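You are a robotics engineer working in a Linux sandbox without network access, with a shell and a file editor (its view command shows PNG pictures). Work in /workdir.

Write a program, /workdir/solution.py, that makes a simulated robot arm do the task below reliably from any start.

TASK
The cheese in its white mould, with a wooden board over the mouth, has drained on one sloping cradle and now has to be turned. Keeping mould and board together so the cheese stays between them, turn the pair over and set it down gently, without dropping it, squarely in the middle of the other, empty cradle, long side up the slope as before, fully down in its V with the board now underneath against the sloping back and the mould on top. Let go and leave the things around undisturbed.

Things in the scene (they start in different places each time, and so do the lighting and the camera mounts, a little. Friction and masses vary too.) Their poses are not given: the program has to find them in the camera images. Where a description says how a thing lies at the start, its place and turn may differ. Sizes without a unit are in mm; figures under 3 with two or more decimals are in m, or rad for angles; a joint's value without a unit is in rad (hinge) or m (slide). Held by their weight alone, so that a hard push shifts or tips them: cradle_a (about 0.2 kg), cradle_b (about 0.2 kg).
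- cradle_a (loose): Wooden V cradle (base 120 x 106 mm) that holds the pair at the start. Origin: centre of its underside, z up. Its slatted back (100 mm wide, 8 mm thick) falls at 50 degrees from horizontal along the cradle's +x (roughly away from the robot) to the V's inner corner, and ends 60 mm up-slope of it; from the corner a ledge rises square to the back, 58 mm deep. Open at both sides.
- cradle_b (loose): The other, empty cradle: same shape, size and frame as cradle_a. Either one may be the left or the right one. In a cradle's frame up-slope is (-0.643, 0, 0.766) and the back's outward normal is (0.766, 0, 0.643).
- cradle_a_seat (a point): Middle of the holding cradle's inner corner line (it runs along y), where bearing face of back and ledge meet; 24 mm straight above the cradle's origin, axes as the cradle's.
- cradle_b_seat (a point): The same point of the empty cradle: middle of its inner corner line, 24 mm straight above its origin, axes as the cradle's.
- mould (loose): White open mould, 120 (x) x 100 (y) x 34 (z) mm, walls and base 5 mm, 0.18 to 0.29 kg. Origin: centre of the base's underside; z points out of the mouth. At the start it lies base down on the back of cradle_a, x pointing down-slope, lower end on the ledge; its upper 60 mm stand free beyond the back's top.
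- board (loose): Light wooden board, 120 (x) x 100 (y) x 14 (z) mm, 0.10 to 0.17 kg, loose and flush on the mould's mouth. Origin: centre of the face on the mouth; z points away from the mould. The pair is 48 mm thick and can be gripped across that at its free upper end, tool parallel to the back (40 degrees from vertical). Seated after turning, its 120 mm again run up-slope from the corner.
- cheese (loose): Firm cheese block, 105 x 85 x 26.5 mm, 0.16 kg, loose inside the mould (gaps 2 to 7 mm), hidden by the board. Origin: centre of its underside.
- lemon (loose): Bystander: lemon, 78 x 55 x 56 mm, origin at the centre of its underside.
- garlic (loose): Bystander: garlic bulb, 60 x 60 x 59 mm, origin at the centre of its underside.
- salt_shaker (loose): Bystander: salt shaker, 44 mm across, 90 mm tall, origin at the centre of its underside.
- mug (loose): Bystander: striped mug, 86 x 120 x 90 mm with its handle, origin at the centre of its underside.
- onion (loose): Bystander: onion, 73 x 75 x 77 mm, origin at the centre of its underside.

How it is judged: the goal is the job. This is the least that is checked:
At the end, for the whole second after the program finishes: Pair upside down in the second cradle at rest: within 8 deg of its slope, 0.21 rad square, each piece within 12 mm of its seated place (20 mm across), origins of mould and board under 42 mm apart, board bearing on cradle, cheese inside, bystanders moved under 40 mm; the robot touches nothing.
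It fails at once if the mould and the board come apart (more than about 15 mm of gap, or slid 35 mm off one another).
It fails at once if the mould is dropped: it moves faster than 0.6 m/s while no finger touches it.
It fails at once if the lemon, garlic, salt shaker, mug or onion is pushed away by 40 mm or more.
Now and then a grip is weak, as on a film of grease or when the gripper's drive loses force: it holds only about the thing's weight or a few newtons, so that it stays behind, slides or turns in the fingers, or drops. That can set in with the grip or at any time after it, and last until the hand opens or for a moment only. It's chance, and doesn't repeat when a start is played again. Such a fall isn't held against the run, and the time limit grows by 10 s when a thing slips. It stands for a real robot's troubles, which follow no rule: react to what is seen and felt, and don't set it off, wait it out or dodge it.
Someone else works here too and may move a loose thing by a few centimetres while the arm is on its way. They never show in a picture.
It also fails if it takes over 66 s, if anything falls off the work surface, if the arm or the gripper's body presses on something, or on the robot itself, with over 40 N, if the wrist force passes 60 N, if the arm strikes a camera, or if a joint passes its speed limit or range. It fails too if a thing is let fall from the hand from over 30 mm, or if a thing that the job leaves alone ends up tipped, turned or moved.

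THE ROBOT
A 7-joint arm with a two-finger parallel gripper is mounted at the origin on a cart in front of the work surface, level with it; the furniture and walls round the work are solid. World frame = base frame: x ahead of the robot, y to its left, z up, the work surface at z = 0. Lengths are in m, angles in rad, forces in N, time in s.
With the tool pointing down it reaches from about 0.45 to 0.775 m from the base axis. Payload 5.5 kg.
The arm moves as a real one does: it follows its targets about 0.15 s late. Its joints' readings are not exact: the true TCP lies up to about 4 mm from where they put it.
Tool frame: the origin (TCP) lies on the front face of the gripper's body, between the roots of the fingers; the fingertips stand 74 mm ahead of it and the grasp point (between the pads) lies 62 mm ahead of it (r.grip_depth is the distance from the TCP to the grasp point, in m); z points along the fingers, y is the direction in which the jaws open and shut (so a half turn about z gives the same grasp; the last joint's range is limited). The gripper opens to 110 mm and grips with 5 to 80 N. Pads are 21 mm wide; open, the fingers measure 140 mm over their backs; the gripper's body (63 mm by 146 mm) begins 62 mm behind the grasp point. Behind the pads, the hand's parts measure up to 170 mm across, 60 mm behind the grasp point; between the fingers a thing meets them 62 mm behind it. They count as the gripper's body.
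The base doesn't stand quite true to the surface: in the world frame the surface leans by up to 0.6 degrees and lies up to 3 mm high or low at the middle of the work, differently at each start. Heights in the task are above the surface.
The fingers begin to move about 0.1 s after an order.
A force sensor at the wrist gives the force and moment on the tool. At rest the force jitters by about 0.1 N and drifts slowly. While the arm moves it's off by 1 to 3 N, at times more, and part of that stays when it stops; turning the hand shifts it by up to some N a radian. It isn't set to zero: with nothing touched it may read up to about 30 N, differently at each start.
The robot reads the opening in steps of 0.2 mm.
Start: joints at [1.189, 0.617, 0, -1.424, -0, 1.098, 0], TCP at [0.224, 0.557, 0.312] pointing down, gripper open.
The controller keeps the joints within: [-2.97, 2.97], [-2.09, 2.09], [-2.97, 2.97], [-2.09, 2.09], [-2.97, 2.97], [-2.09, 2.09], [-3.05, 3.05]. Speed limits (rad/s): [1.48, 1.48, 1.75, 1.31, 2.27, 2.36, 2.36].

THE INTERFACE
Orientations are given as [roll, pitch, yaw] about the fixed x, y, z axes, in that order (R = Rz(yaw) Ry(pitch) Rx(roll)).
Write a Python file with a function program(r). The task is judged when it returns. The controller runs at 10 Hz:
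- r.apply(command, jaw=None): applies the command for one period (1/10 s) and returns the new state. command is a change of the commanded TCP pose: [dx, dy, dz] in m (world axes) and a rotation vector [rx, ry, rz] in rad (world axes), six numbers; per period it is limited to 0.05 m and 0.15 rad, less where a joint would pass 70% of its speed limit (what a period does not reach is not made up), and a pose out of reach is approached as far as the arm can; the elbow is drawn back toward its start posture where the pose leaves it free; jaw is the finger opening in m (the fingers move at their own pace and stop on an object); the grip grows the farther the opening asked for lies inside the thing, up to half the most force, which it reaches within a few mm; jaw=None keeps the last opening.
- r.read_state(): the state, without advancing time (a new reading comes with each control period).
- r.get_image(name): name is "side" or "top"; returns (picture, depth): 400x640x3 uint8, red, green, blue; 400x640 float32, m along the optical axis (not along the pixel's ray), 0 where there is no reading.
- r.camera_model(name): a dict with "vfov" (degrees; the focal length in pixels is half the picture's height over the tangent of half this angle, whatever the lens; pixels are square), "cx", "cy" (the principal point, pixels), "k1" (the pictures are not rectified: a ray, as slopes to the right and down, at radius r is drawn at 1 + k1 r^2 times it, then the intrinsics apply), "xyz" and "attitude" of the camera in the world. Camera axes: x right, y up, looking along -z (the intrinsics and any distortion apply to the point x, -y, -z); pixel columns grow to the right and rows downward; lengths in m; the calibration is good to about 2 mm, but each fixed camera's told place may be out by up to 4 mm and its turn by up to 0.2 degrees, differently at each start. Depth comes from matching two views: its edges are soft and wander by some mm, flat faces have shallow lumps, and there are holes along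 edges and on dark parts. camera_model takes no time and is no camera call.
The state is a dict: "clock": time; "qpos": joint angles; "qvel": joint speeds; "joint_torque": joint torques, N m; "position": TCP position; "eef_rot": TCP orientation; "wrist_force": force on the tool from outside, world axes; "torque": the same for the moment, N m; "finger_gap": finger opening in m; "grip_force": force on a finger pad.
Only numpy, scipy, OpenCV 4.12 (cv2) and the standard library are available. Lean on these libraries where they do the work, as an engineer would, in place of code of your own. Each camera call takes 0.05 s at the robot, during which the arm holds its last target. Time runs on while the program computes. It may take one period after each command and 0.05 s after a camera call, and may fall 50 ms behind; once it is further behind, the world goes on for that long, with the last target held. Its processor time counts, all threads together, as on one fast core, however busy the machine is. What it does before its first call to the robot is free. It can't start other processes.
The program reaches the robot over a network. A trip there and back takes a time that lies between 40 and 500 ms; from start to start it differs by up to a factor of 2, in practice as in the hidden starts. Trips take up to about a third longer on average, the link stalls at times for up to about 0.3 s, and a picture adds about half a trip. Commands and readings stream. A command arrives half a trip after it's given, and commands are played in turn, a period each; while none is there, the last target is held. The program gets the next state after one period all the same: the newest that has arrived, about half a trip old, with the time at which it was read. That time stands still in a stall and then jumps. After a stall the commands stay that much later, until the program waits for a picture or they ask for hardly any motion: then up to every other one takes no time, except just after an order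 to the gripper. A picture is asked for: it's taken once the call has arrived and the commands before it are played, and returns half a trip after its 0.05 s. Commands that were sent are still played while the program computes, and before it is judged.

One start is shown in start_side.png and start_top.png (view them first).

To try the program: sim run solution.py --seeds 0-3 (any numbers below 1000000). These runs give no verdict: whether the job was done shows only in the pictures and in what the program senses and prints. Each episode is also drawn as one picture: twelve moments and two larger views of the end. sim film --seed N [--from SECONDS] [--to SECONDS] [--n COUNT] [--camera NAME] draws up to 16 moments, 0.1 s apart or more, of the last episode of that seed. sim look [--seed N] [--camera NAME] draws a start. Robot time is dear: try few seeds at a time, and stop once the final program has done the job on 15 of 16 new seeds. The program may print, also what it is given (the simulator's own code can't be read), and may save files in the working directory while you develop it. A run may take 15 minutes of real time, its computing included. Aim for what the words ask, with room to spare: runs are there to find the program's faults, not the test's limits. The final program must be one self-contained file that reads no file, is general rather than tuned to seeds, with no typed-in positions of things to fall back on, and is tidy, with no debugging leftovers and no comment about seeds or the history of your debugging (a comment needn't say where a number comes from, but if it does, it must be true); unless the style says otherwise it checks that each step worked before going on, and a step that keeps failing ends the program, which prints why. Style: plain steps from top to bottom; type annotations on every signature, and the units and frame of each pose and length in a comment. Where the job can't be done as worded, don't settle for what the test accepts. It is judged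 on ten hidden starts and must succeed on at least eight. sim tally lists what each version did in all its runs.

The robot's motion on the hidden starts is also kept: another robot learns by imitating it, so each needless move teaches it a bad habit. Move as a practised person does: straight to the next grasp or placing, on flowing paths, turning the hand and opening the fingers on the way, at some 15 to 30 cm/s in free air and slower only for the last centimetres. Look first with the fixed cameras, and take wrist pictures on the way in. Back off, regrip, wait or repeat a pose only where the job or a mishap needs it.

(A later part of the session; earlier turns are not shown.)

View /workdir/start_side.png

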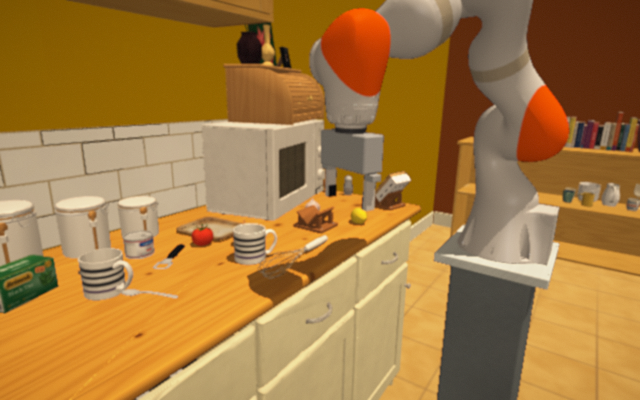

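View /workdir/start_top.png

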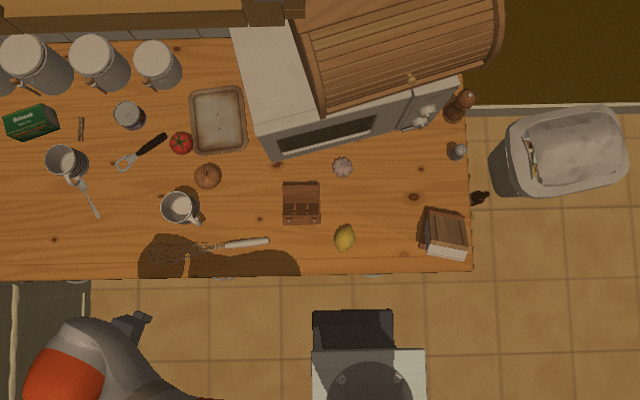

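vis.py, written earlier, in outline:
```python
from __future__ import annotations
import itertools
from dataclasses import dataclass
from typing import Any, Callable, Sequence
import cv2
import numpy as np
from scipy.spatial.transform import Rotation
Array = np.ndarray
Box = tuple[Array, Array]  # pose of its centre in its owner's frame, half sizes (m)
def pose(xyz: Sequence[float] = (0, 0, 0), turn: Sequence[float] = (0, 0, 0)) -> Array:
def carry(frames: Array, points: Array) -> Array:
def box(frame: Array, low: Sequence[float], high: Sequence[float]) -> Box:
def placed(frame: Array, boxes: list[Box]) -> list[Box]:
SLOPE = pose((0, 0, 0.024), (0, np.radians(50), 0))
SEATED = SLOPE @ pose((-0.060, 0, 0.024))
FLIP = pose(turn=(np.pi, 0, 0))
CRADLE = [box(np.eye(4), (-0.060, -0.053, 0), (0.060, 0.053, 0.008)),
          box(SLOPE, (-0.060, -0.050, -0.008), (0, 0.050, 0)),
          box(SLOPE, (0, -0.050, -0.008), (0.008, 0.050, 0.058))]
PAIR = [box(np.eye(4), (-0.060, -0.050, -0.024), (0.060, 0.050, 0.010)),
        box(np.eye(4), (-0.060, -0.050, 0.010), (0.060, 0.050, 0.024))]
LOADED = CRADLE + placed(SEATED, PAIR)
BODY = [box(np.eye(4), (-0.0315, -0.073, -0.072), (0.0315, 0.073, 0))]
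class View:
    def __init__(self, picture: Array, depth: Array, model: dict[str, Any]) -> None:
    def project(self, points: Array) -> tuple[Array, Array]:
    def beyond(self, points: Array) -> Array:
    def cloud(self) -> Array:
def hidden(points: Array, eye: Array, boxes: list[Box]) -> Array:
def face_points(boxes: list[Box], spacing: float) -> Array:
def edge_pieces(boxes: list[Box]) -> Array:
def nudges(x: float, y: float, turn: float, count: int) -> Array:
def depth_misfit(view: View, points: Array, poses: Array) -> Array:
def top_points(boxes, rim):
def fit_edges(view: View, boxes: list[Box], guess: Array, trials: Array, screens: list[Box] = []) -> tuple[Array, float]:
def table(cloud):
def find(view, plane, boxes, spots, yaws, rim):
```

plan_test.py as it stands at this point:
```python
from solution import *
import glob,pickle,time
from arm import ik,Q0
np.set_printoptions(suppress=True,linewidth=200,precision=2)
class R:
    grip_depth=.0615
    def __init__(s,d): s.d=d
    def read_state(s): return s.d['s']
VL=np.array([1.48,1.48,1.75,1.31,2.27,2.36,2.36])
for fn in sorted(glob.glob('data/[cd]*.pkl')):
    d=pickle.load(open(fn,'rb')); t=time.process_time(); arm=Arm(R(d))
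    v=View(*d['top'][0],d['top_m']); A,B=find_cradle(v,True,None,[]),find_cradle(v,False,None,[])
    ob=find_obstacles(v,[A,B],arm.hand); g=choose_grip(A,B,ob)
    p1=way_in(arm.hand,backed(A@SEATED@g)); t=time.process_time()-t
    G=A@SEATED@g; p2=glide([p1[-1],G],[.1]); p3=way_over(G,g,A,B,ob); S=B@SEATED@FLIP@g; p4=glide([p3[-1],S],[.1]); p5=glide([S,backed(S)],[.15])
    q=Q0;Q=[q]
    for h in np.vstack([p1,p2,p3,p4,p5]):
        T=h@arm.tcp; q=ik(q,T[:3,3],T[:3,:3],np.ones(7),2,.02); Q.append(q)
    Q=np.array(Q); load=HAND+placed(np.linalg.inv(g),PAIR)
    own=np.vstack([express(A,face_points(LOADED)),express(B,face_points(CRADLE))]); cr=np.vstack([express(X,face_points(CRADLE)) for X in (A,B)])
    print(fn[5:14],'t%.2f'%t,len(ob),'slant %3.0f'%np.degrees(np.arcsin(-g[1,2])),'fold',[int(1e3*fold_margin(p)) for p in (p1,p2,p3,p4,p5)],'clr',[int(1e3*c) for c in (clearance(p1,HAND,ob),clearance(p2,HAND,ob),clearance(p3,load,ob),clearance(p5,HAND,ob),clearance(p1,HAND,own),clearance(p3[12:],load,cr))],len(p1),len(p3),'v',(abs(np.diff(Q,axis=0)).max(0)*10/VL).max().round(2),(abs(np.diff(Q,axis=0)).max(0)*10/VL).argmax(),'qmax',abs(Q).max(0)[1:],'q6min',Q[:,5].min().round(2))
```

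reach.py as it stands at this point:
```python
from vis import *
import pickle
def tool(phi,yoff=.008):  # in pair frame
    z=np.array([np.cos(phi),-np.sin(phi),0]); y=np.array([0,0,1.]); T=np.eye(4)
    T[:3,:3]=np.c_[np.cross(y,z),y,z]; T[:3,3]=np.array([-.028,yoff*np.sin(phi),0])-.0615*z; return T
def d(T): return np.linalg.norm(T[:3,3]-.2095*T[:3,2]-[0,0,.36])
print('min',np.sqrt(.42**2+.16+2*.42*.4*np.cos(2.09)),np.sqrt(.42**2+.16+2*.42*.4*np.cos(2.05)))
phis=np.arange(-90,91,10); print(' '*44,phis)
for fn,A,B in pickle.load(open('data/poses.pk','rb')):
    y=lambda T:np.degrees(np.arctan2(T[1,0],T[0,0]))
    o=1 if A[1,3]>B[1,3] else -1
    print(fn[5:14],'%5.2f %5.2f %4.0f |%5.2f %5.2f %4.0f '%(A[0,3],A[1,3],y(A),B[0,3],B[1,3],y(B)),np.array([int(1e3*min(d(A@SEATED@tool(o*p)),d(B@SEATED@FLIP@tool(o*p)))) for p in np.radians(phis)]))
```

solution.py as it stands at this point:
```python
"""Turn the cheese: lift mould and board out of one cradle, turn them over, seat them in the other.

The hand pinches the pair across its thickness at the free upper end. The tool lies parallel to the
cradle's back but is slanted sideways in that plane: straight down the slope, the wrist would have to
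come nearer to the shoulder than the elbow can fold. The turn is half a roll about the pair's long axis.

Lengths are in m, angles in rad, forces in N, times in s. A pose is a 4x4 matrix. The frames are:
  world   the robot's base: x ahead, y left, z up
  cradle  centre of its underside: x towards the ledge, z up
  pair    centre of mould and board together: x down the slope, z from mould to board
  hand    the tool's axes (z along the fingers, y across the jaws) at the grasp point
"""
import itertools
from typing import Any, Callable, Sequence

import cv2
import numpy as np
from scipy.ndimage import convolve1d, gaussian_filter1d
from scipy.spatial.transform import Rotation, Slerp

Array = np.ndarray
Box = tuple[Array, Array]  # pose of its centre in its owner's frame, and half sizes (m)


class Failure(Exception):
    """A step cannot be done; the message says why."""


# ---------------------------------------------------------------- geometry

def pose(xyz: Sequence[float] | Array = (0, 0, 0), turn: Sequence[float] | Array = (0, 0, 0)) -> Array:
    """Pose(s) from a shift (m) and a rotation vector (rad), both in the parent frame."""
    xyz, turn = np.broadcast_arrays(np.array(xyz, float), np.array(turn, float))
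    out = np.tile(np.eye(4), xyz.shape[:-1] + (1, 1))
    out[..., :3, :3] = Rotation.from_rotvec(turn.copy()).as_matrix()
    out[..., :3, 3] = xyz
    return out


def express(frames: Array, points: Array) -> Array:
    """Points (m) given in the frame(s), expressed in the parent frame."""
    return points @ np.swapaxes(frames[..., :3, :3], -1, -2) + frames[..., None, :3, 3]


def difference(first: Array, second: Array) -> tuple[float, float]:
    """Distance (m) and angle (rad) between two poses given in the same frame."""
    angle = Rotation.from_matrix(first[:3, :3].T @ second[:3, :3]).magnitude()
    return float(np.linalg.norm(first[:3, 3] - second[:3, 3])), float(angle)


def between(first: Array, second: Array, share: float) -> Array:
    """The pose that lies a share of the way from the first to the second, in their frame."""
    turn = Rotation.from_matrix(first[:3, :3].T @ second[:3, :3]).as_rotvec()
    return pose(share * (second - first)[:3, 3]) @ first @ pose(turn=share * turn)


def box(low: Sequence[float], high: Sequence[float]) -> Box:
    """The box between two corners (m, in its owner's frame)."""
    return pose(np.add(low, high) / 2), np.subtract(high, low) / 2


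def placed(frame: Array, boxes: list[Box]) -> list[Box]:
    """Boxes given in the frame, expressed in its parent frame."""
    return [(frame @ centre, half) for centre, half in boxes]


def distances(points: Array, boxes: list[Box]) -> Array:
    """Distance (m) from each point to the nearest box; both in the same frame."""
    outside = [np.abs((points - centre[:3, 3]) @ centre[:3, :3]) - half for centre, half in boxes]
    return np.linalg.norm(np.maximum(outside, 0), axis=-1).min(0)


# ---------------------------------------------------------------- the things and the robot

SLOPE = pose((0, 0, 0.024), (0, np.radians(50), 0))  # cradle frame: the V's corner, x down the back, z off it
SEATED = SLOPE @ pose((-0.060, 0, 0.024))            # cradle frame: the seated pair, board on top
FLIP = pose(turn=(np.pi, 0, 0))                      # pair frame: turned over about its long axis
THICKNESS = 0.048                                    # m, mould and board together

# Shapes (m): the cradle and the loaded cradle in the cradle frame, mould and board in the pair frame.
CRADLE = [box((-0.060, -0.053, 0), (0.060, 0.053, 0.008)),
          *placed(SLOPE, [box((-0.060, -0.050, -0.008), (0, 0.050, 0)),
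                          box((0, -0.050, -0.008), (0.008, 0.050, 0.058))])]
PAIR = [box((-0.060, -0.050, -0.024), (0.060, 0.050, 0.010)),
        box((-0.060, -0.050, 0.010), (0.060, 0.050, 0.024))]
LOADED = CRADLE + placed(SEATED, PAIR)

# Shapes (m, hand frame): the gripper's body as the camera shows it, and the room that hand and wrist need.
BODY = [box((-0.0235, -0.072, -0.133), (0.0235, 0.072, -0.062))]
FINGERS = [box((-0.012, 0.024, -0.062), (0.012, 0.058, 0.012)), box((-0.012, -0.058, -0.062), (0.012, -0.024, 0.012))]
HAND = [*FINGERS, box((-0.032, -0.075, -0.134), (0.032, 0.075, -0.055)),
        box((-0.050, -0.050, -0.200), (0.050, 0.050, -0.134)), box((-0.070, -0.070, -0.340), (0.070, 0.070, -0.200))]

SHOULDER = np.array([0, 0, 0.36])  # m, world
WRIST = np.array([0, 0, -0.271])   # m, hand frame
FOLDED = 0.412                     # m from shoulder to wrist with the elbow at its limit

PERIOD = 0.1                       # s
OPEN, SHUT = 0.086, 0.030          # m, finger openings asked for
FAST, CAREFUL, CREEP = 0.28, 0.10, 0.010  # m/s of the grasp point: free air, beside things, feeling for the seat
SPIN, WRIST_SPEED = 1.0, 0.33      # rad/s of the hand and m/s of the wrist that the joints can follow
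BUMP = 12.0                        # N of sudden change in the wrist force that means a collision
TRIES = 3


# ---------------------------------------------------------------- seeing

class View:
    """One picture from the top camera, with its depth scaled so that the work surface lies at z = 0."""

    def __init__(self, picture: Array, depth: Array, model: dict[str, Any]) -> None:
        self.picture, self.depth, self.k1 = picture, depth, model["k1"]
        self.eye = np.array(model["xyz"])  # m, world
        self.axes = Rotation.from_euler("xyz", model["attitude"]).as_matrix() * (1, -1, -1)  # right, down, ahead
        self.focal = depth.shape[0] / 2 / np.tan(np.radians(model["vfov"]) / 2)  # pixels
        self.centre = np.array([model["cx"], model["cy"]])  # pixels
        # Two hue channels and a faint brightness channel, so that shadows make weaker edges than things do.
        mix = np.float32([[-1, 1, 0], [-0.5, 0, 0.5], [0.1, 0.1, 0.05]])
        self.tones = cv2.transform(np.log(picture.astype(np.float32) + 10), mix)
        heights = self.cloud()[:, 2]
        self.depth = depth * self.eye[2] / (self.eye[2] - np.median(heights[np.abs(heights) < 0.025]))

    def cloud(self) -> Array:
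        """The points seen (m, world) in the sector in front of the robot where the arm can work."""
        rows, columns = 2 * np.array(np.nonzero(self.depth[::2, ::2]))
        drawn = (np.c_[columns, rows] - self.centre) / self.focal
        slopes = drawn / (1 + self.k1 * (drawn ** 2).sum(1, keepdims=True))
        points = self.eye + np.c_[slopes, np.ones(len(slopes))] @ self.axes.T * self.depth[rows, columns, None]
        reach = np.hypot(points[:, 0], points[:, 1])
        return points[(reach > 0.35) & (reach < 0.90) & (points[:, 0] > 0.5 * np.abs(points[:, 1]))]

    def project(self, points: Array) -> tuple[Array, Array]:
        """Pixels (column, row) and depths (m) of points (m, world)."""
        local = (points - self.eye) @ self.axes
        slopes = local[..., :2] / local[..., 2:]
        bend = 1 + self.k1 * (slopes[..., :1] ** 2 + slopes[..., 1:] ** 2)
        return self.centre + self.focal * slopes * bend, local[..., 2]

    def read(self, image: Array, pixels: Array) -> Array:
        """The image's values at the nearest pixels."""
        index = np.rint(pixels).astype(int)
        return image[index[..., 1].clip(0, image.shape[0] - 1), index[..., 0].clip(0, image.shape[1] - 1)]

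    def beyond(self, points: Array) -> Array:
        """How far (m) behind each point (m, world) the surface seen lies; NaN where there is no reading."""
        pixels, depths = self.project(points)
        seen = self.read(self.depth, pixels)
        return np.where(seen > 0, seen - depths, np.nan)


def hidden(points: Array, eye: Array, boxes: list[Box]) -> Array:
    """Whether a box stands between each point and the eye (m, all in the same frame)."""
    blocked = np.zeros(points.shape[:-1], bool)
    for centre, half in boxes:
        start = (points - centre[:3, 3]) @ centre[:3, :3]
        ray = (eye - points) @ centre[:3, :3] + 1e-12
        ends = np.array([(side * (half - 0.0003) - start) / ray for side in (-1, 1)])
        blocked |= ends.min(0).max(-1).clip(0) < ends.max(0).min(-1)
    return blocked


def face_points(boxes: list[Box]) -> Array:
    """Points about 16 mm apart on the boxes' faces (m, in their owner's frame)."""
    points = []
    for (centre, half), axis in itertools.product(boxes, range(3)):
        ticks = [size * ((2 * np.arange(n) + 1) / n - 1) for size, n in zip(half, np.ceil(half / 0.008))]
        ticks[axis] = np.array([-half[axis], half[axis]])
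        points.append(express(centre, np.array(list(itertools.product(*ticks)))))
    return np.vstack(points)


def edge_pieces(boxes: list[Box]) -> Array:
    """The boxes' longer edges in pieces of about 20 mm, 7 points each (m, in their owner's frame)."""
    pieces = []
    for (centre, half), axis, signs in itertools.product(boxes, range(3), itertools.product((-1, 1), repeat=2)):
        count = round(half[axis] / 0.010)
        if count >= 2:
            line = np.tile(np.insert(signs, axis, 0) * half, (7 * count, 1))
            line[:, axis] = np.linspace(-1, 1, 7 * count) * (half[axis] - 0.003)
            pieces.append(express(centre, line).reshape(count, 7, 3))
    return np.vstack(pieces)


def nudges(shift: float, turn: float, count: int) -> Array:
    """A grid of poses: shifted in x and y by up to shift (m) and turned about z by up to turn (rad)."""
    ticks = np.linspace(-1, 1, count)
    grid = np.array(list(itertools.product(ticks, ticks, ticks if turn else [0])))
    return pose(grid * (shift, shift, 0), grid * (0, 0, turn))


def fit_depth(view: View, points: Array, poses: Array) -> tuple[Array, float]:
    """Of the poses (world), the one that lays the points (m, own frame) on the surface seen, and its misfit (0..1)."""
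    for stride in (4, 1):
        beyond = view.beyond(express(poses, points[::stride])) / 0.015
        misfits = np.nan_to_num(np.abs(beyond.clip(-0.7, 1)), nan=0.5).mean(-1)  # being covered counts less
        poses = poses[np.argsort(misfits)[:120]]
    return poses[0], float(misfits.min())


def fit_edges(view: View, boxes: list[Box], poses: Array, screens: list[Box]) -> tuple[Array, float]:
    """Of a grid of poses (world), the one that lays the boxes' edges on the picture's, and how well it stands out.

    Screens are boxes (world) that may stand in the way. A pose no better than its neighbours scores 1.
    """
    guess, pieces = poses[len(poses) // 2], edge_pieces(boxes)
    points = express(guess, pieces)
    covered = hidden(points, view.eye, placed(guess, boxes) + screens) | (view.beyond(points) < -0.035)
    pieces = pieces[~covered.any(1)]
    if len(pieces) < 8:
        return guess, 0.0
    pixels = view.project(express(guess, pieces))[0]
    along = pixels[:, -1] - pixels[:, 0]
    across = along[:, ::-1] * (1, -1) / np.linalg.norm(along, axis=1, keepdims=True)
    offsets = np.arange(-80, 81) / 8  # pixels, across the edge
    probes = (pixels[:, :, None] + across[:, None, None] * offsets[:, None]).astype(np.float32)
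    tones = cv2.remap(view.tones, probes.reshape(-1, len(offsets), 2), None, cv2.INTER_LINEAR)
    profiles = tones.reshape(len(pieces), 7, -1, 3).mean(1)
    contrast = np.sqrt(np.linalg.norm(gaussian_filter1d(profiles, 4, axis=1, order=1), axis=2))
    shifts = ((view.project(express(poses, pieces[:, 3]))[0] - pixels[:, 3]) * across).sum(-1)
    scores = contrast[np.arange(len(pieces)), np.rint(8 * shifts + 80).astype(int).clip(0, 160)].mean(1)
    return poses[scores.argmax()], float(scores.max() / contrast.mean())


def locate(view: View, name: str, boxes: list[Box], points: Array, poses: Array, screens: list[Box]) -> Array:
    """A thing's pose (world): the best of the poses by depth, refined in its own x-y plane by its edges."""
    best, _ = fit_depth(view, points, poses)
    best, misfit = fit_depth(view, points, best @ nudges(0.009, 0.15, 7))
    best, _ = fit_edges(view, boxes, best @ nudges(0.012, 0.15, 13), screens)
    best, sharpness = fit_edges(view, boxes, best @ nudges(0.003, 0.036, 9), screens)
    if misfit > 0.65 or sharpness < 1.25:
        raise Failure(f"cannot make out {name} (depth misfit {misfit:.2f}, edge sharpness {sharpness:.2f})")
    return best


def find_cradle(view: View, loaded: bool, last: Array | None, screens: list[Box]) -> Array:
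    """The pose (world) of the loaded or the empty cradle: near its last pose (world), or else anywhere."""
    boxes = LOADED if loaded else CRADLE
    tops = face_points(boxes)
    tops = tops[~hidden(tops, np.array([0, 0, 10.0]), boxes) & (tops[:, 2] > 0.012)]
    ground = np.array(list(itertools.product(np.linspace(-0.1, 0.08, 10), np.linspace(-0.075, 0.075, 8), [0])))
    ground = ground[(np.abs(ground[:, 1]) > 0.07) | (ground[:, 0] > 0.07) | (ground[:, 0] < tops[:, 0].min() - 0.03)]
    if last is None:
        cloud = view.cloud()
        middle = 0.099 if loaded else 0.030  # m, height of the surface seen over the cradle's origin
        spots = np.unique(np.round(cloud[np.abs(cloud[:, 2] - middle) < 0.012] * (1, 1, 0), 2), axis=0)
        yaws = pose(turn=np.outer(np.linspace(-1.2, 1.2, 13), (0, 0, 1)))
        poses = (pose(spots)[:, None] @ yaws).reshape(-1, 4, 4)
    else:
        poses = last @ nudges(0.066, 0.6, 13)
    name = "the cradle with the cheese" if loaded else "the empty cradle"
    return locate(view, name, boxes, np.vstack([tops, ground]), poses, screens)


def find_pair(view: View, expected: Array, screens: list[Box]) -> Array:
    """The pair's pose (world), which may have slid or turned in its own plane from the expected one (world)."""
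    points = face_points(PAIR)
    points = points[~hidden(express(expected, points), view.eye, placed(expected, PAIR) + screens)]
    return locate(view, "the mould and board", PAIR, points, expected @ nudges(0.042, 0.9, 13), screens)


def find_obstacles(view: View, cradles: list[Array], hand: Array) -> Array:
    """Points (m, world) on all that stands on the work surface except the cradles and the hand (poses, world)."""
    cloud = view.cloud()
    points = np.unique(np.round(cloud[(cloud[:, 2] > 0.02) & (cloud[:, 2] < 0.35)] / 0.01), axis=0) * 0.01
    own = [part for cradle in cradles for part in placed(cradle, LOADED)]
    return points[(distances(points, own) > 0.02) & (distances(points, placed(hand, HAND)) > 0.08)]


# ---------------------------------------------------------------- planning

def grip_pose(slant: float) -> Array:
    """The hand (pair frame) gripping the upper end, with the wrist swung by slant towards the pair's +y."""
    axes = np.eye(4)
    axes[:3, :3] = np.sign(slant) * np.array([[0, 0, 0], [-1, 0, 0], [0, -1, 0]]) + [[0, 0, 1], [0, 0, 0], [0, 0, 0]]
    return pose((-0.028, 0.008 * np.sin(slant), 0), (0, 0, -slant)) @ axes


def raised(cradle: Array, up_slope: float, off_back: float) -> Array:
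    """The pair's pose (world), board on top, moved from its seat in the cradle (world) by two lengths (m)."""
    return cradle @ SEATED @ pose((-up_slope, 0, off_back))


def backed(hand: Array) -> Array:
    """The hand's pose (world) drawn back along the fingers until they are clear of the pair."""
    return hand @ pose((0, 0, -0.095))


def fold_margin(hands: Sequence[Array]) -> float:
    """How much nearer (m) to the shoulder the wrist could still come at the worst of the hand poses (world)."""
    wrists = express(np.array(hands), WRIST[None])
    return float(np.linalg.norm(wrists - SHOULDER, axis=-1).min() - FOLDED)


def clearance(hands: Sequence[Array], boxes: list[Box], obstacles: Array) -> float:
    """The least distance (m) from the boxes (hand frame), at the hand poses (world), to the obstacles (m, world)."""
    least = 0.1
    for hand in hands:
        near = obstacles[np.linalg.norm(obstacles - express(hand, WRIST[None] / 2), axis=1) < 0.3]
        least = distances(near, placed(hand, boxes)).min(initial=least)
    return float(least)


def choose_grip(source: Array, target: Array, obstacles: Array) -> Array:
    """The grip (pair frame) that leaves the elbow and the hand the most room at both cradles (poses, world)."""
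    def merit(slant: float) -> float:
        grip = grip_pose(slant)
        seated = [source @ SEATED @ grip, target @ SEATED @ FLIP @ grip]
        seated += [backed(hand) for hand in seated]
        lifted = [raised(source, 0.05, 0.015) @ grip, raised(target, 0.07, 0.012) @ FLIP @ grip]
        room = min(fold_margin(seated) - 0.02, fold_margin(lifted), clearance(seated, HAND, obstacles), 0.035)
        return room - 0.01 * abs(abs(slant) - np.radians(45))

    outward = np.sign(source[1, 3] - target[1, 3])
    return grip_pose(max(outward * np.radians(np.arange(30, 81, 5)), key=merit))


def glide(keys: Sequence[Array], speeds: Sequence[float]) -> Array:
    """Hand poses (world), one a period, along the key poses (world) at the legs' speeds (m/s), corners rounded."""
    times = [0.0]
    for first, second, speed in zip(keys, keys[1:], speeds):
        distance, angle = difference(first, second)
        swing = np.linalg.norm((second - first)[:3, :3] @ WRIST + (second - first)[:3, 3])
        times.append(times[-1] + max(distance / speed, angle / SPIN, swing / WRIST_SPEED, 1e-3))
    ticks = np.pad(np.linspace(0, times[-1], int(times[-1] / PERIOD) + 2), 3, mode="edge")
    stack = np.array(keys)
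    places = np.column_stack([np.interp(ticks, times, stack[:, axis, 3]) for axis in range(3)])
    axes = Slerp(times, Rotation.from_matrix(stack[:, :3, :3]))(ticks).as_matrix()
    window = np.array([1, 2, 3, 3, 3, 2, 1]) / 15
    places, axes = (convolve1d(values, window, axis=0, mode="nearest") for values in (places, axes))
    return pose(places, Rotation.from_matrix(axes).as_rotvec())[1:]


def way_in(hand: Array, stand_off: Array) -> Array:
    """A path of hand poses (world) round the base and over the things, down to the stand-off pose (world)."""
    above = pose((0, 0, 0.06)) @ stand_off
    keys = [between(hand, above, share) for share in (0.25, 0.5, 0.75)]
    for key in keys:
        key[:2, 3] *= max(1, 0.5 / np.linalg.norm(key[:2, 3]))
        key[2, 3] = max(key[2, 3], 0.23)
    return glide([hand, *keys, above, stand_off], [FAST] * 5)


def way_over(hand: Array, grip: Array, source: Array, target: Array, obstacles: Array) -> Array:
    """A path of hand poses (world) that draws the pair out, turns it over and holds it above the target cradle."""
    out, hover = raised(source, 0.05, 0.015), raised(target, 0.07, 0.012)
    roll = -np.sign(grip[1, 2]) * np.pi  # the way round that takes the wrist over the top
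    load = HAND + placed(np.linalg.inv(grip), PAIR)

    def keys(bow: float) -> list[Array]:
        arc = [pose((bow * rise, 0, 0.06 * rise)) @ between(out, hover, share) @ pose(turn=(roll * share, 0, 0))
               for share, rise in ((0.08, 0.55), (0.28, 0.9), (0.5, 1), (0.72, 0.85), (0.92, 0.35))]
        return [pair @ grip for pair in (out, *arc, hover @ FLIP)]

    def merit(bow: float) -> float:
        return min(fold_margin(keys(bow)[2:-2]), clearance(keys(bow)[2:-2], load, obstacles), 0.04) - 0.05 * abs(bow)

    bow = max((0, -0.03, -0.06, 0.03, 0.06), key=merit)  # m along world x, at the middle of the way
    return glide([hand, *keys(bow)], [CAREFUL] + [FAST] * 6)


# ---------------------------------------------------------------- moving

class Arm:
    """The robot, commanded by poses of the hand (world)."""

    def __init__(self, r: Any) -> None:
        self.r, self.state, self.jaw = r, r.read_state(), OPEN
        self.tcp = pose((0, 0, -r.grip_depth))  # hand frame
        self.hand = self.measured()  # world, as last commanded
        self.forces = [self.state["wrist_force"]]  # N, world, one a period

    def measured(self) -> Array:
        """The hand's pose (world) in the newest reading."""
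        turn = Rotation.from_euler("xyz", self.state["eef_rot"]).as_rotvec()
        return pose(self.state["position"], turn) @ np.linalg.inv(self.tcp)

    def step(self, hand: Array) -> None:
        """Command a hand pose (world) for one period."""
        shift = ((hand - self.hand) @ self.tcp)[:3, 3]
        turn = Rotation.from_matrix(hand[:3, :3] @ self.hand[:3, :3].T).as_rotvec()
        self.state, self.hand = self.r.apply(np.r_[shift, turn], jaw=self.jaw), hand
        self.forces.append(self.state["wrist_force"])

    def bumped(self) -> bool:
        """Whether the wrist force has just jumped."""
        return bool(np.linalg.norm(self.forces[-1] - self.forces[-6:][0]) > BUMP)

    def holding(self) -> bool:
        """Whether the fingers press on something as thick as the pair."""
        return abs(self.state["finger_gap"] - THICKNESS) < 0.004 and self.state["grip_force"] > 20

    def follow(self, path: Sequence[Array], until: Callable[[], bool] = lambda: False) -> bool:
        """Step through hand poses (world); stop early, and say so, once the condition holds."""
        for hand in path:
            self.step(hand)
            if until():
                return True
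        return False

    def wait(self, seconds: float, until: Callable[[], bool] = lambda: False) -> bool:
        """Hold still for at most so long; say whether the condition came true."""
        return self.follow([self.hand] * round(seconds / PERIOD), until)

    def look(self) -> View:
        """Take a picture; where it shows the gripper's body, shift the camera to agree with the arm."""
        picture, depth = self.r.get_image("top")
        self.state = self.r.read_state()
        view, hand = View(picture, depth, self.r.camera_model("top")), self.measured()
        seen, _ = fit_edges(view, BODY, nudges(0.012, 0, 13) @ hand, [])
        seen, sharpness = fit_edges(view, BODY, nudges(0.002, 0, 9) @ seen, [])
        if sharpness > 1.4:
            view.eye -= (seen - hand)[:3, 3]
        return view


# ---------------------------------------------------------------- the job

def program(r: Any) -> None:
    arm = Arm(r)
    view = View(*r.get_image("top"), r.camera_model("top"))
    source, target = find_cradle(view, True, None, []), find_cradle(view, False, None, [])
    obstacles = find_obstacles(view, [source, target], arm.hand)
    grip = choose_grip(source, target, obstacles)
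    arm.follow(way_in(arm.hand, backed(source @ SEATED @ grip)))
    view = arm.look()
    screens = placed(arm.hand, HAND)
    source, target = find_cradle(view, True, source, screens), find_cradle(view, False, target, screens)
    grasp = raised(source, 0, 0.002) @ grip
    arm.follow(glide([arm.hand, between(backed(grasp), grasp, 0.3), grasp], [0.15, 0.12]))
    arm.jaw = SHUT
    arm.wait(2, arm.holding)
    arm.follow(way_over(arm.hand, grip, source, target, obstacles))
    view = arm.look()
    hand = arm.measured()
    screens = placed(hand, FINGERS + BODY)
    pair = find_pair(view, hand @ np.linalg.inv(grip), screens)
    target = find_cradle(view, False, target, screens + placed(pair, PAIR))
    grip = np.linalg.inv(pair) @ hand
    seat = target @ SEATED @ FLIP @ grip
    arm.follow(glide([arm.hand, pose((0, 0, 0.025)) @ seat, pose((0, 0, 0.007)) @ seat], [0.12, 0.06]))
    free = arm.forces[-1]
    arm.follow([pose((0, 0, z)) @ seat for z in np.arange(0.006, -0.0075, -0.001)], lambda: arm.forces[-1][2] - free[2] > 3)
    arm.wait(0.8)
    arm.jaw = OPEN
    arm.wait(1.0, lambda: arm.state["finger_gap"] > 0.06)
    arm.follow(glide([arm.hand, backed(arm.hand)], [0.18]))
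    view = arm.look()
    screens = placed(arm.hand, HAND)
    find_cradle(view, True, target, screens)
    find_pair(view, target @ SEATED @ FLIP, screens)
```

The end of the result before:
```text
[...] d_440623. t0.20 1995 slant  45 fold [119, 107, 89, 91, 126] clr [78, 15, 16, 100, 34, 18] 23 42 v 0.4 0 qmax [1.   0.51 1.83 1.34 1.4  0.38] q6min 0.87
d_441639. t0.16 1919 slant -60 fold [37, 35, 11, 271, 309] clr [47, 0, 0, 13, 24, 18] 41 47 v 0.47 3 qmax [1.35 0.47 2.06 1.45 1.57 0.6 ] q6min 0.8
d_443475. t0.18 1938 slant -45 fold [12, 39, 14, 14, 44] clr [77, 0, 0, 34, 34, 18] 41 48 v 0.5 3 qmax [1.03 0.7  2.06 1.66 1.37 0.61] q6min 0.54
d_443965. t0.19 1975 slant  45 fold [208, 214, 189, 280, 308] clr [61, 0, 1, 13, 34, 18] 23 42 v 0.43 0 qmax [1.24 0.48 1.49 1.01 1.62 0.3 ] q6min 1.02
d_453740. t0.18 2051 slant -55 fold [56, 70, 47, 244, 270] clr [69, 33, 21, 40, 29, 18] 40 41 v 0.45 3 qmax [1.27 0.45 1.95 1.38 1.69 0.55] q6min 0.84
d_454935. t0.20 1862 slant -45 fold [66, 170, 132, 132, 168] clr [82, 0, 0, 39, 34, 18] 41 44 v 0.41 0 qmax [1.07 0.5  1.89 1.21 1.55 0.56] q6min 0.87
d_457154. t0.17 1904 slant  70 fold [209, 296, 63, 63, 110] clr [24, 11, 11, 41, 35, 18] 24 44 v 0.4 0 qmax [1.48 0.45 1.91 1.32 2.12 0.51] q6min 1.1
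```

```bash
cd /workdir; python3 - <<'E'
s=open('solution.py').read()
def rep(a,b):
    global s
    assert a in s,a
    s=s.replace(a,b)
def cut(a,b,new):
    global s
    i=s.index(a); j=s.index(b,i); s=s[:i]+new+s[j:]
cut('    own = [part for cradle','\n\n# ------------','''    own = [part for cradle in cradles for part in placed(cradle, LOADED)]
    blurred = [(centre, half + 0.015) for centre, half in own]  # their soft depth edges trail along the rays
    return points[~hidden(points, view.eye, blurred) & (distances(points, placed(hand, HAND)) > 0.08)]
''')
rep('FOLDED = 0.412                     # m from shoulder to wrist with the elbow at its limit','''UPPER_ARM, FOREARM = 0.42, 0.40    # m
FOLDED, STRETCHED = 0.412, 0.812   # m from shoulder to wrist: elbow at its limit, elbow nearly straight''')
cut('def backed(','def glide(','''def spans(hands: Sequence[Array]) -> Array:
    """Distances (m) from shoulder to wrist at the hand poses (world)."""
    return np.linalg.norm(express(np.array(hands), WRIST[None])[:, 0] - SHOULDER, axis=1)


def room(hands: Sequence[Array], boxes: list[Box], obstacles: Array) -> float:
    """The least margin (m) at the hand poses (world): of reach, and from boxes (hand frame) to obstacles (m, world)."""
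    least = min(spans(hands).min() - FOLDED, STRETCHED - spans(hands).max(), 0.04)
    for hand in hands:
        near = obstacles[np.linalg.norm(obstacles - express(hand, WRIST[None] / 2), axis=1) < 0.28]
        least = distances(near, placed(hand, boxes)).min(initial=least)
    return float(least)


def stand_off(pair: Array, grip: Array, obstacles: Array) -> Array:
    """A hand pose (world) with the fingers just clear of the pair (world), for the grip (pair frame).

    It lies back along the fingers or, where reach or obstacles (m, world) forbid that, more up the slope.
    """
    backs = [share * 0.095 * grip[:3, 2] + (1 - share) * np.array([0.075, 0, 0]) for share in (1, 0.5, 0)]
    return max((pair @ pose(-back) @ grip for back in backs), key=lambda hand: room([hand], HAND, obstacles))


def choose_grip(source: Array, target: Array, obstacles: Array) -> Array:
    """The grip (pair frame) that leaves the elbow and the hand the most room at both cradles (poses, world)."""
    def merit(slant: float) -> float:
        grip = grip_pose(slant)
        pairs = [source @ SEATED, raised(source, 0.05, 0.015), raised(target, 0.07, 0.012) @ FLIP, target @ SEATED @ FLIP]
        return room([pair @ grip for pair in pairs], HAND, obstacles) - 0.015 * abs(abs(slant) - np.radians(45))

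    outward = np.sign(source[1, 3] - target[1, 3])
    return grip_pose(max(outward * np.radians(np.arange(21, 79, 3)), key=merit))


''')
rep('''    times = [0.0]
    for first, second, speed in zip(keys, keys[1:], speeds):''','''    elbows = np.arccos(((spans(keys) ** 2 - UPPER_ARM ** 2 - FOREARM ** 2) / (2 * UPPER_ARM * FOREARM)).clip(-1, 1))
    times = [0.0]
    for first, second, speed, bend in zip(keys, keys[1:], speeds, np.abs(np.diff(elbows))):''')
rep('swing / WRIST_SPEED, 1e-3','swing / WRIST_SPEED, bend / ELBOW_SPEED, 1e-3')
rep('BUMP =','ELBOW_SPEED = 0.6                  # rad/s\nBUMP =')
rep('min(fold_margin(keys(bow)[2:-2]), clearance(keys(bow)[2:-2], load, obstacles), 0.04)','room(keys(bow)[2:-2], load, obstacles)')
rep('def way_in(hand: Array, stand_off: Array)','def way_in(hand: Array, goal: Array)')
rep('@ stand_off\n','@ goal\n'); rep('above, stand_off]','above, goal]')
rep('backed(source @ SEATED @ grip)','stand_off(source @ SEATED, grip, obstacles)')
rep('between(backed(grasp), grasp, 0.3)','between(stand_off(source @ SEATED, grip, obstacles), grasp, 0.3)')
rep('backed(arm.hand)','stand_off(arm.hand @ np.linalg.inv(grip), grip, obstacles)')
open('solution.py','w').write(s)
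s=open('plan_test.py').read()
rep('backed(A@SEATED@g)','stand_off(A@SEATED,g,ob)'); rep('backed(S)','stand_off(B@SEATED@FLIP,g,ob)')
rep('VL=','''def fold_margin(p): return min(spans(p).min()-FOLDED,STRETCHED-spans(p).max())
def clearance(p,b,o): return min(distances(o,placed(h,b)).min() for h in p)
VL=''')
open('plan_test.py','w').write(s)
E
export OMP_NUM_THREADS=1 OPENBLAS_NUM_THREADS=1; python3 plan_test.py
```

```text
c0_432336 t0.27 1935 slant -54 fold [64, 65, 45, 164, 171] clr [123, 127, 71, 43, 24, 18] 41 41 v 0.44 3 qmax [1.15 0.49 1.96 1.25 1.59 0.58] q6min 0.86
c1_457779 t0.26 1892 slant -45 fold [42, 98, 76, 144, 174] clr [127, 179, 68, 55, 34, 18] 43 44 v 0.45 3 qmax [1.07 0.49 1.97 1.38 1.5  0.6 ] q6min 0.79
c2_444288 t0.24 1901 slant  45 fold [135, 135, 173, 146, 135] clr [93, 90, 51, 54, 34, 18] 25 39 v 0.44 0 qmax [1.14 0.48 1.49 1.15 1.52 0.15] q6min 1.1
c3_428330 t0.24 1948 slant  72 fold [23, -2, -2, 0, 51] clr [38, 1, 0, 82, 28, 18] 27 43 v 0.46 3 qmax [1.7  0.43 2.09 1.46 2.31 0.61] q6min 1.1
c4_422131 t0.20 1979 slant -57 fold [-2, 36, 31, 79, 71] clr [116, 145, 37, 32, 33, 18] 43 46 v 0.51 0 qmax [1.35 0.55 2.1  1.83 1.73 0.76] q6min 0.67
c5_456214 t0.20 1941 slant  48 fold [190, 180, 48, 48, 82] clr [90, 62, 60, 153, 34, 18] 23 45 v 0.36 0 qmax [1.09 0.49 1.95 1.56 1.38 0.4 ] q6min 0.99
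d_404091. t0.22 1972 slant -45 fold [50, 145, 69, 70, 105] clr [132, 116, 58, 80, 34, 18] 42 44 v 0.43 3 qmax [1.02 0.56 1.94 1.35 1.48 0.59] q6min 0.8
d_415520. t0.24 2068 slant -45 fold [48, 177, 95, 96, 131] clr [98, 57, 42, 61, 34, 18] 41 45 v 0.43 0 qmax [1.04 0.54 1.95 1.43 1.37 0.57] q6min 0.81
d_417882. t0.23 1947 slant -51 fold [31, 65, 41, 131, 104] clr [121, 178, 67, 49, 33, 18] 44 46 v 0.47 3 qmax [1.22 0.5  2.   1.45 1.55 0.64] q6min 0.75
d_418211. t0.21 1945 slant -45 fold [43, 143, 126, 141, 105] clr [121, 106, 49, 47, 34, 18] 41 42 v 0.44 3 qmax [1.18 0.47 1.96 1.47 1.54 0.58] q6min 0.79
d_418500. t0.17 1962 slant  66 fold [182, 141, 50, 51, 97] clr [117, 95, 50, 95, 34, 18] 22 45 v 0.4 0 qmax [1.14 0.48 1.94 1.41 1.63 0.49] q6min 1.1
d_421802. t0.20 2128 slant  21 fold [160, 160, -40, -40, -43] clr [103, 73, 48, 152, 41, 18] 23 49 v 0.35 2 qmax [1.04 0.95 2.21 1.15 1.3  1.91] q6min -0.42
d_422955. t0.18 1952 slant -60 fold [66, 145, 49, 50, 94] clr [93, 69, 46, 47, 33, 18] 44 46 v 0.42 0 qmax [1.18 0.5  1.95 1.28 1.63 0.63] q6min 0.87
d_424089. t0.24 1897 slant  66 fold [56, 25, 25, 28, 76] clr [54, 19, 20, 58, 27, 18] 24 44 v 0.41 3 qmax [1.53 0.43 2.01 1.46 1.97 0.52] q6min 1.1
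d_425667. t0.21 2005 slant  45 fold [183, 174, 94, 95, 128] clr [79, 45, 46, 129, 34, 18] 21 45 v 0.38 0 qmax [1.06 0.47 1.81 1.45 1.33 0.32] q6min 0.96
d_427678. t0.24 1908 slant -69 fold [73, 150, 48, 48, 96] clr [111, 97, 54, 102, 34, 18] 43 47 v 0.43 0 qmax [1.2  0.47 1.95 1.26 1.72 0.64] q6min 0.89
d_440614. t0.24 1960 slant  45 fold [191, 188, 144, 144, 178] clr [91, 62, 63, 104, 34, 18] 23 44 v 0.39 0 qmax [1.09 0.49 1.65 1.37 1.34 0.21] q6min 1.02
d_440623. t0.23 1987 slant  45 fold [119, 107, 89, 91, 126] clr [120, 87, 72, 119, 34, 18] 23 42 v 0.4 0 qmax [1.   0.51 1.83 1.34 1.4  0.38] q6min 0.87
d_441639. t0.25 1897 slant -63 fold [48, 48, 24, 77, 78] clr [117, 91, 49, 10, 22, 18] 42 47 v 0.45 3 qmax [1.39 0.47 2.02 1.41 1.61 0.6 ] q6min 0.82
d_443475. t0.23 1902 slant -54 fold [32, 86, 49, 49, 90] clr [120, 162, 70, 93, 33, 18] 42 48 v 0.47 3 qmax [1.06 0.57 2.   1.53 1.51 0.65] q6min 0.76
d_443965. t0.22 1941 slant  45 fold [172, 173, 119, 91, 67] clr [93, 57, 36, 13, 34, 18] 23 42 v 0.43 0 qmax [1.24 0.48 1.49 1.01 1.62 0.3 ] q6min 1.02
d_453740. t0.21 2028 slant -57 fold [59, 79, 56, 121, 73] clr [120, 114, 68, 40, 29, 18] 41 41 v 0.43 3 qmax [1.31 0.44 1.93 1.35 1.74 0.56] q6min 0.85
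d_454935. t0.25 1831 slant -45 fold [66, 170, 132, 132, 168] clr [126, 137, 85, 44, 34, 18] 41 44 v 0.41 0 qmax [1.07 0.5  1.89 1.21 1.55 0.56] q6min 0.87
d_457154. t0.24 1882 slant  63 fold [65, 65, 34, 35, 80] clr [42, 27, 28, 121, 34, 18] 23 43 v 0.42 0 qmax [1.35 0.48 1.99 1.4  1.95 0.53] q6min 1.1
```

```bash
cd /workdir; cat > obs.py <<'E'
from solution import *
import pickle,sys
class R:
    grip_depth=.0615
    def __init__(s,d): s.d=d
    def read_state(s): return s.d['s']
T=[]
for fn in ('d_421802','c3_428330','d_441639','d_443965'):
    d=pickle.load(open('data/%s.pkl'%fn,'rb')); arm=Arm(R(d))
    v=View(*d['top'][0],d['top_m']); A,B=find_cradle(v,True,None,[]),find_cradle(v,False,None,[])
    ob=find_obstacles(v,[A,B],arm.hand); g=choose_grip(A,B,ob)
    im=np.full((600,900,3),255,np.uint8); px=lambda p:(int(600-p[1]*900),int(600-(p[0]-.25)*900))
    for p in ob[np.argsort(ob[:,2])]:
        cv2.circle(im,px(p),4,[int(c) for c in cv2.applyColorMap(np.uint8([[p[2]/.35*255]]),cv2.COLORMAP_TURBO)[0,0]],-1)
    for bx,c in ((placed(A,LOADED)+placed(B,CRADLE),(0,0,0)),(placed(A@SEATED@g,HAND)+placed(B@SEATED@FLIP@g,HAND),(255,0,255))):
        for p in express(np.eye(4),edge_pieces(bx).reshape(-1,3)): cv2.circle(im,px(p),0,c,-1)
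    T.append(im)
cv2.imwrite('a.png',np.vstack([np.hstack(T[:2]),np.hstack(T[2:])]))
E
python3 obs.py
```

View /workdir/a.png

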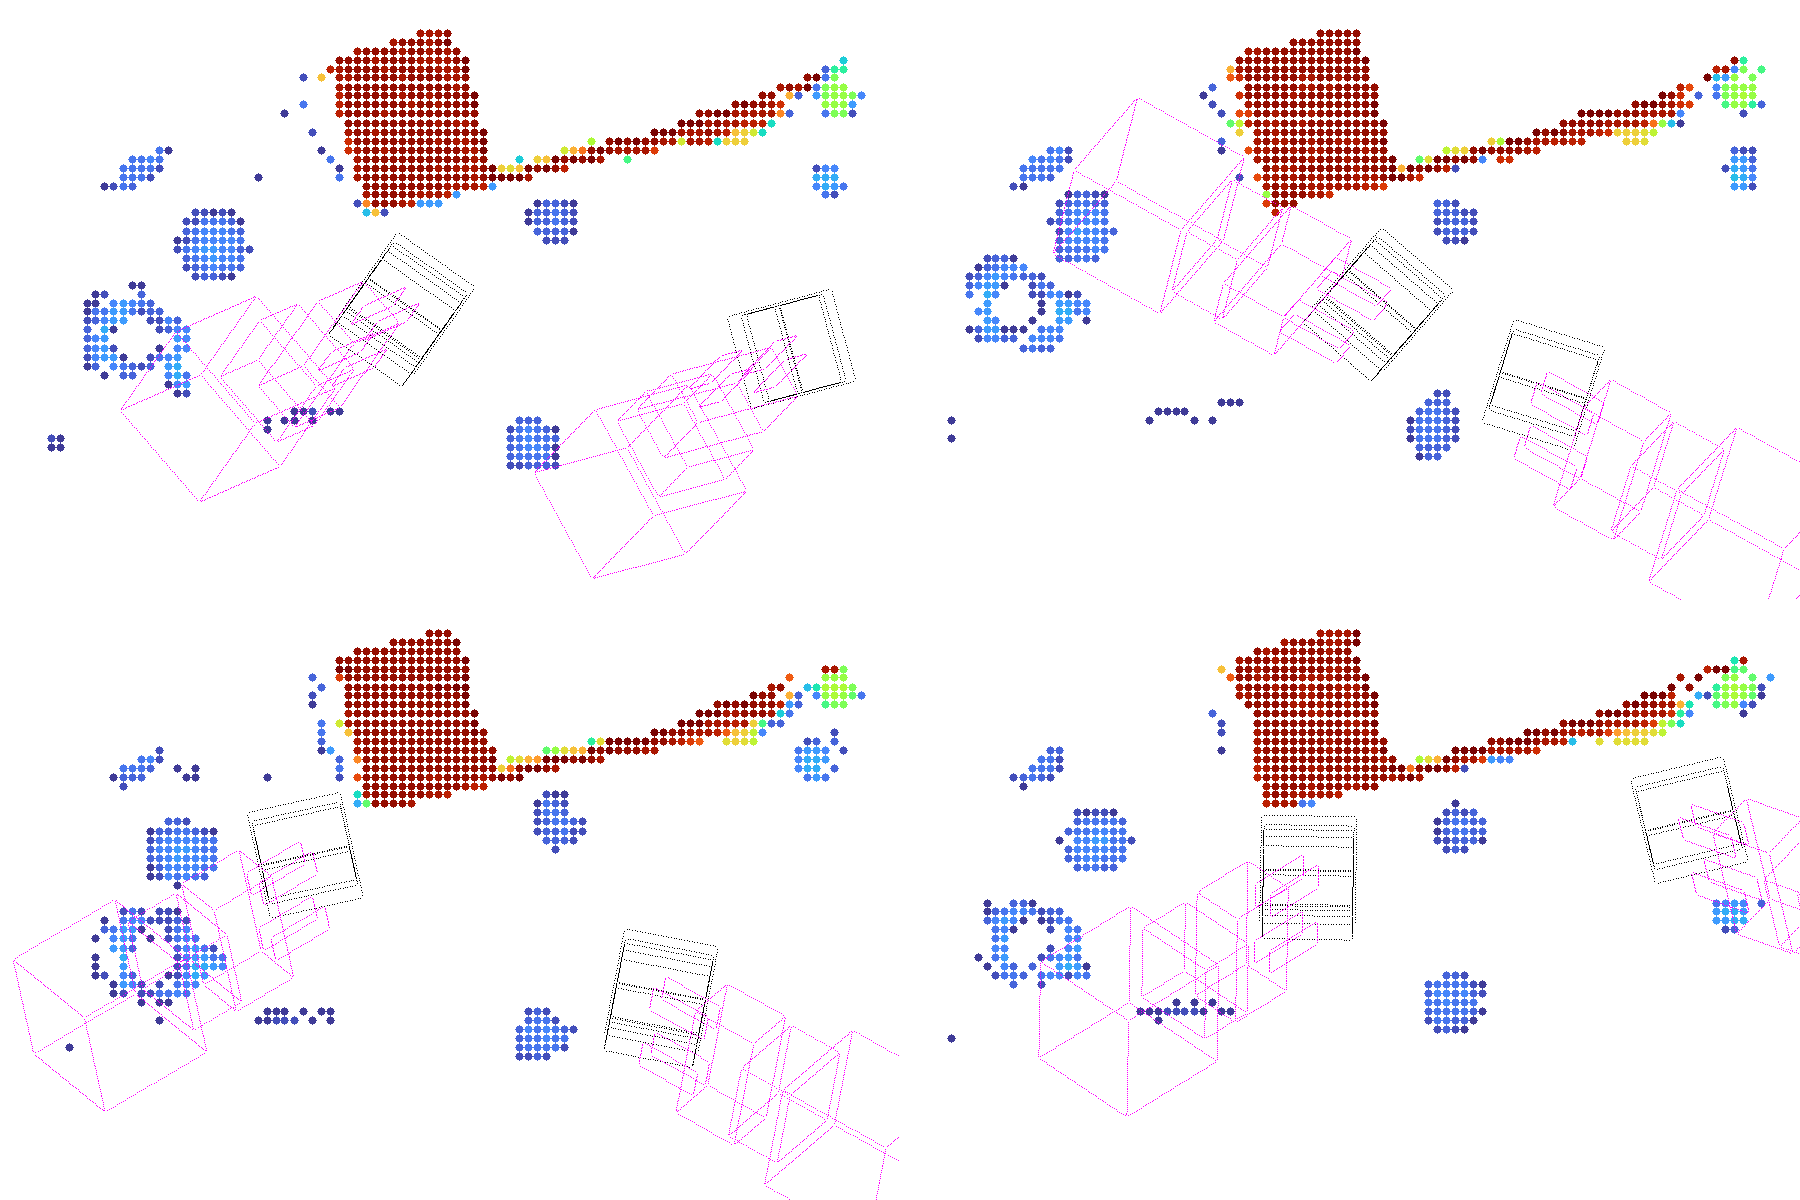

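```bash
cd /workdir; cat > chk.py <<'E'
from solution import *
from vis import draw
import pickle,glob,solution
y=lambda T:np.degrees(np.arctan2(T[1,0],T[0,0]))
fd=solution.fit_depth; L=[]
def f(*a):
    o=fd(*a); L.append(o); return o
solution.fit_depth=f
t=[]
for fn,A0,B0 in pickle.load(open('data/poses.pk','rb')):
    d=pickle.load(open(fn,'rb')); v=View(*d['top'][0],d['top_m']); print(fn[5:14],end=' ')
    for l,X in ((True,A0),(False,B0)):
        T=find_cradle(v,l,None,[]); C=L[-1][0]
        print('d',((T-X)[:2,3]*1e3).round(1),round(y(T)-y(X),1),'coarse',((C-T)[:2,3]*1e3).round(0),round(y(C)-y(T)),round(L[-1][1],2),end=' | ')
        if abs(y(T)-y(X))>1.9: t+=[draw(v,Z,edge_pieces(CRADLE)[:,::3]) for Z in (T,X)]
    print()
if t: cv2.imwrite('a.png',np.hstack(t[:4]))
E
python3 chk.py
```

View /workdir/a.png

```text
c0_432336 d [ 0.  -0.2] -0.1 coarse [-0. -5.] 3 0.43 | d [-0.6 -0.2] 0.3 coarse [-4. -2.] -7 0.42 | 
c1_457779 d [ 0.6 -0.4] 0.7 coarse [-5. -3.] -2 0.41 | d [ 3. -0.] 0.1 coarse [-4.  2.] -2 0.37 | 
c2_444288 d [-0.5 -0.3] -0.5 coarse [-0.  1.] 0 0.42 | d [-0.1  0.4] -0.5 coarse [-3. -3.] 3 0.42 | 
c3_428330 d [0.3 0.6] -0.1 coarse [3. 4.] 4 0.43 | d [-0.3  0. ] 0.5 coarse [ 4. -3.] -6 0.53 | 
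c4_422131 d [ 0.1 -0.4] -0.7 coarse [-5. -5.] 0 0.47 | d [ 0.3 -0.1] -0.3 coarse [ 1. -2.] 4 0.36 | 
c5_456214 d [0.4 0.1] -0.4 coarse [-2.  4.] -2 0.43 | d [0.3 1.2] 0.2 coarse [-3. -5.] -1 0.37 | 
d_404091. d [-1.7  2.6] -0.5 coarse [-2. -7.] 1 0.46 | d [ 0.3 -0. ] -0.4 coarse [0. 1.] 3 0.41 | 
d_415520. d [0.1 0.3] -0.2 coarse [-4. -1.] -2 0.41 | d [ 0.6 -0.1] 0.3 coarse [-0.  5.] 0 0.36 | 
d_417882. d [-0.   0.8] 0.2 coarse [-5. -2.] 2 0.48 | d [0.5 0.4] 0.3 coarse [-5. -2.] -7 0.38 | 
d_418211. d [ 1.1 -1.3] 0.1 coarse [ 2. -2.] -1 0.43 | d [-0.2  0.4] -0.2 coarse [-2. -0.] -1 0.41 | 
d_418500. d [-0.3  0. ] -0.2 coarse [-2.  3.] 3 0.44 | d [-0.7  1.1] 0.1 coarse [ 0. -2.] 0 0.38 | 
d_421802. d [-0.   0.5] 0.7 coarse [-1.  1.] -2 0.46 | d [-8.3 10.1] -68.1 coarse [ 8. 11.] -2 0.62 | 
d_422955. d [ 0.6 -0.8] 0.3 coarse [-0. -2.] -1 0.42 | d [-0.1 -0. ] -0.1 coarse [-1. -5.] 2 0.38 | 
d_424089. d [0.3 0. ] -0.2 coarse [-3.  4.] -2 0.43 | d [ 0.5 -0.2] -0.4 coarse [-1. -1.] 4 0.37 | 
d_425667. d [0.2 0.4] 0.4 coarse [-0.  1.] 1 0.44 | d [ 0.3 -0. ] -0.2 coarse [-4. -8.] -9 0.43 | 
d_427678. d [ 0.9 -0.5] 0.1 coarse [-2.  2.] -2 0.4 | d [0.4 0.2] 0.1 coarse [ 2. -3.] -5 0.36 | 
d_440614. d [1.  0.7] -0.3 coarse [-1.  9.] 4 0.48 | d [ 1.6 -1.3] 0.4 coarse [-3. -2.] 4 0.4 | 
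d_440623. d [0.2 0.6] 0.6 coarse [-3.  1.] -2 0.39 | d [-0.1  0.3] 0.1 coarse [-6.  9.] 1 0.45 | 
d_441639. d [0.1 0.2] -0.5 coarse [-6. -4.] -3 0.47 | d [0.1 0.4] -0.4 coarse [1. 1.] 5 0.41 | 
d_443475. d [ 0.1 -3.6] -0.6 coarse [ 1. -0.] -1 0.38 | d [ 1.1 -0.1] 0.6 coarse [-6. -0.] 4 0.41 | 
d_443965. d [0.4 0.6] 0.5 coarse [3. 0.] 1 0.49 | d [-0.7  0.8] 0.1 coarse [-3. -9.] 1 0.52 | 
d_453740. d [ 0.3 -0.5] 1.1 coarse [-3. -7.] -4 0.44 | d [1.  0.2] -0.0 coarse [-1.  0.] 2 0.37 | 
d_454935. d [-0.4 -0.4] -0.5 coarse [ 2. -5.] 9 0.39 | d [ 0.1 -0.3] -0.5 coarse [-0. -1.] 1 0.43 | 
d_457154. d [0.1 0.1] -0.2 coarse [-1.  5.] 3 0.43 | d [-0.3 -1.6] -0.2 coarse [2. 3.] -2 0.4 |
```

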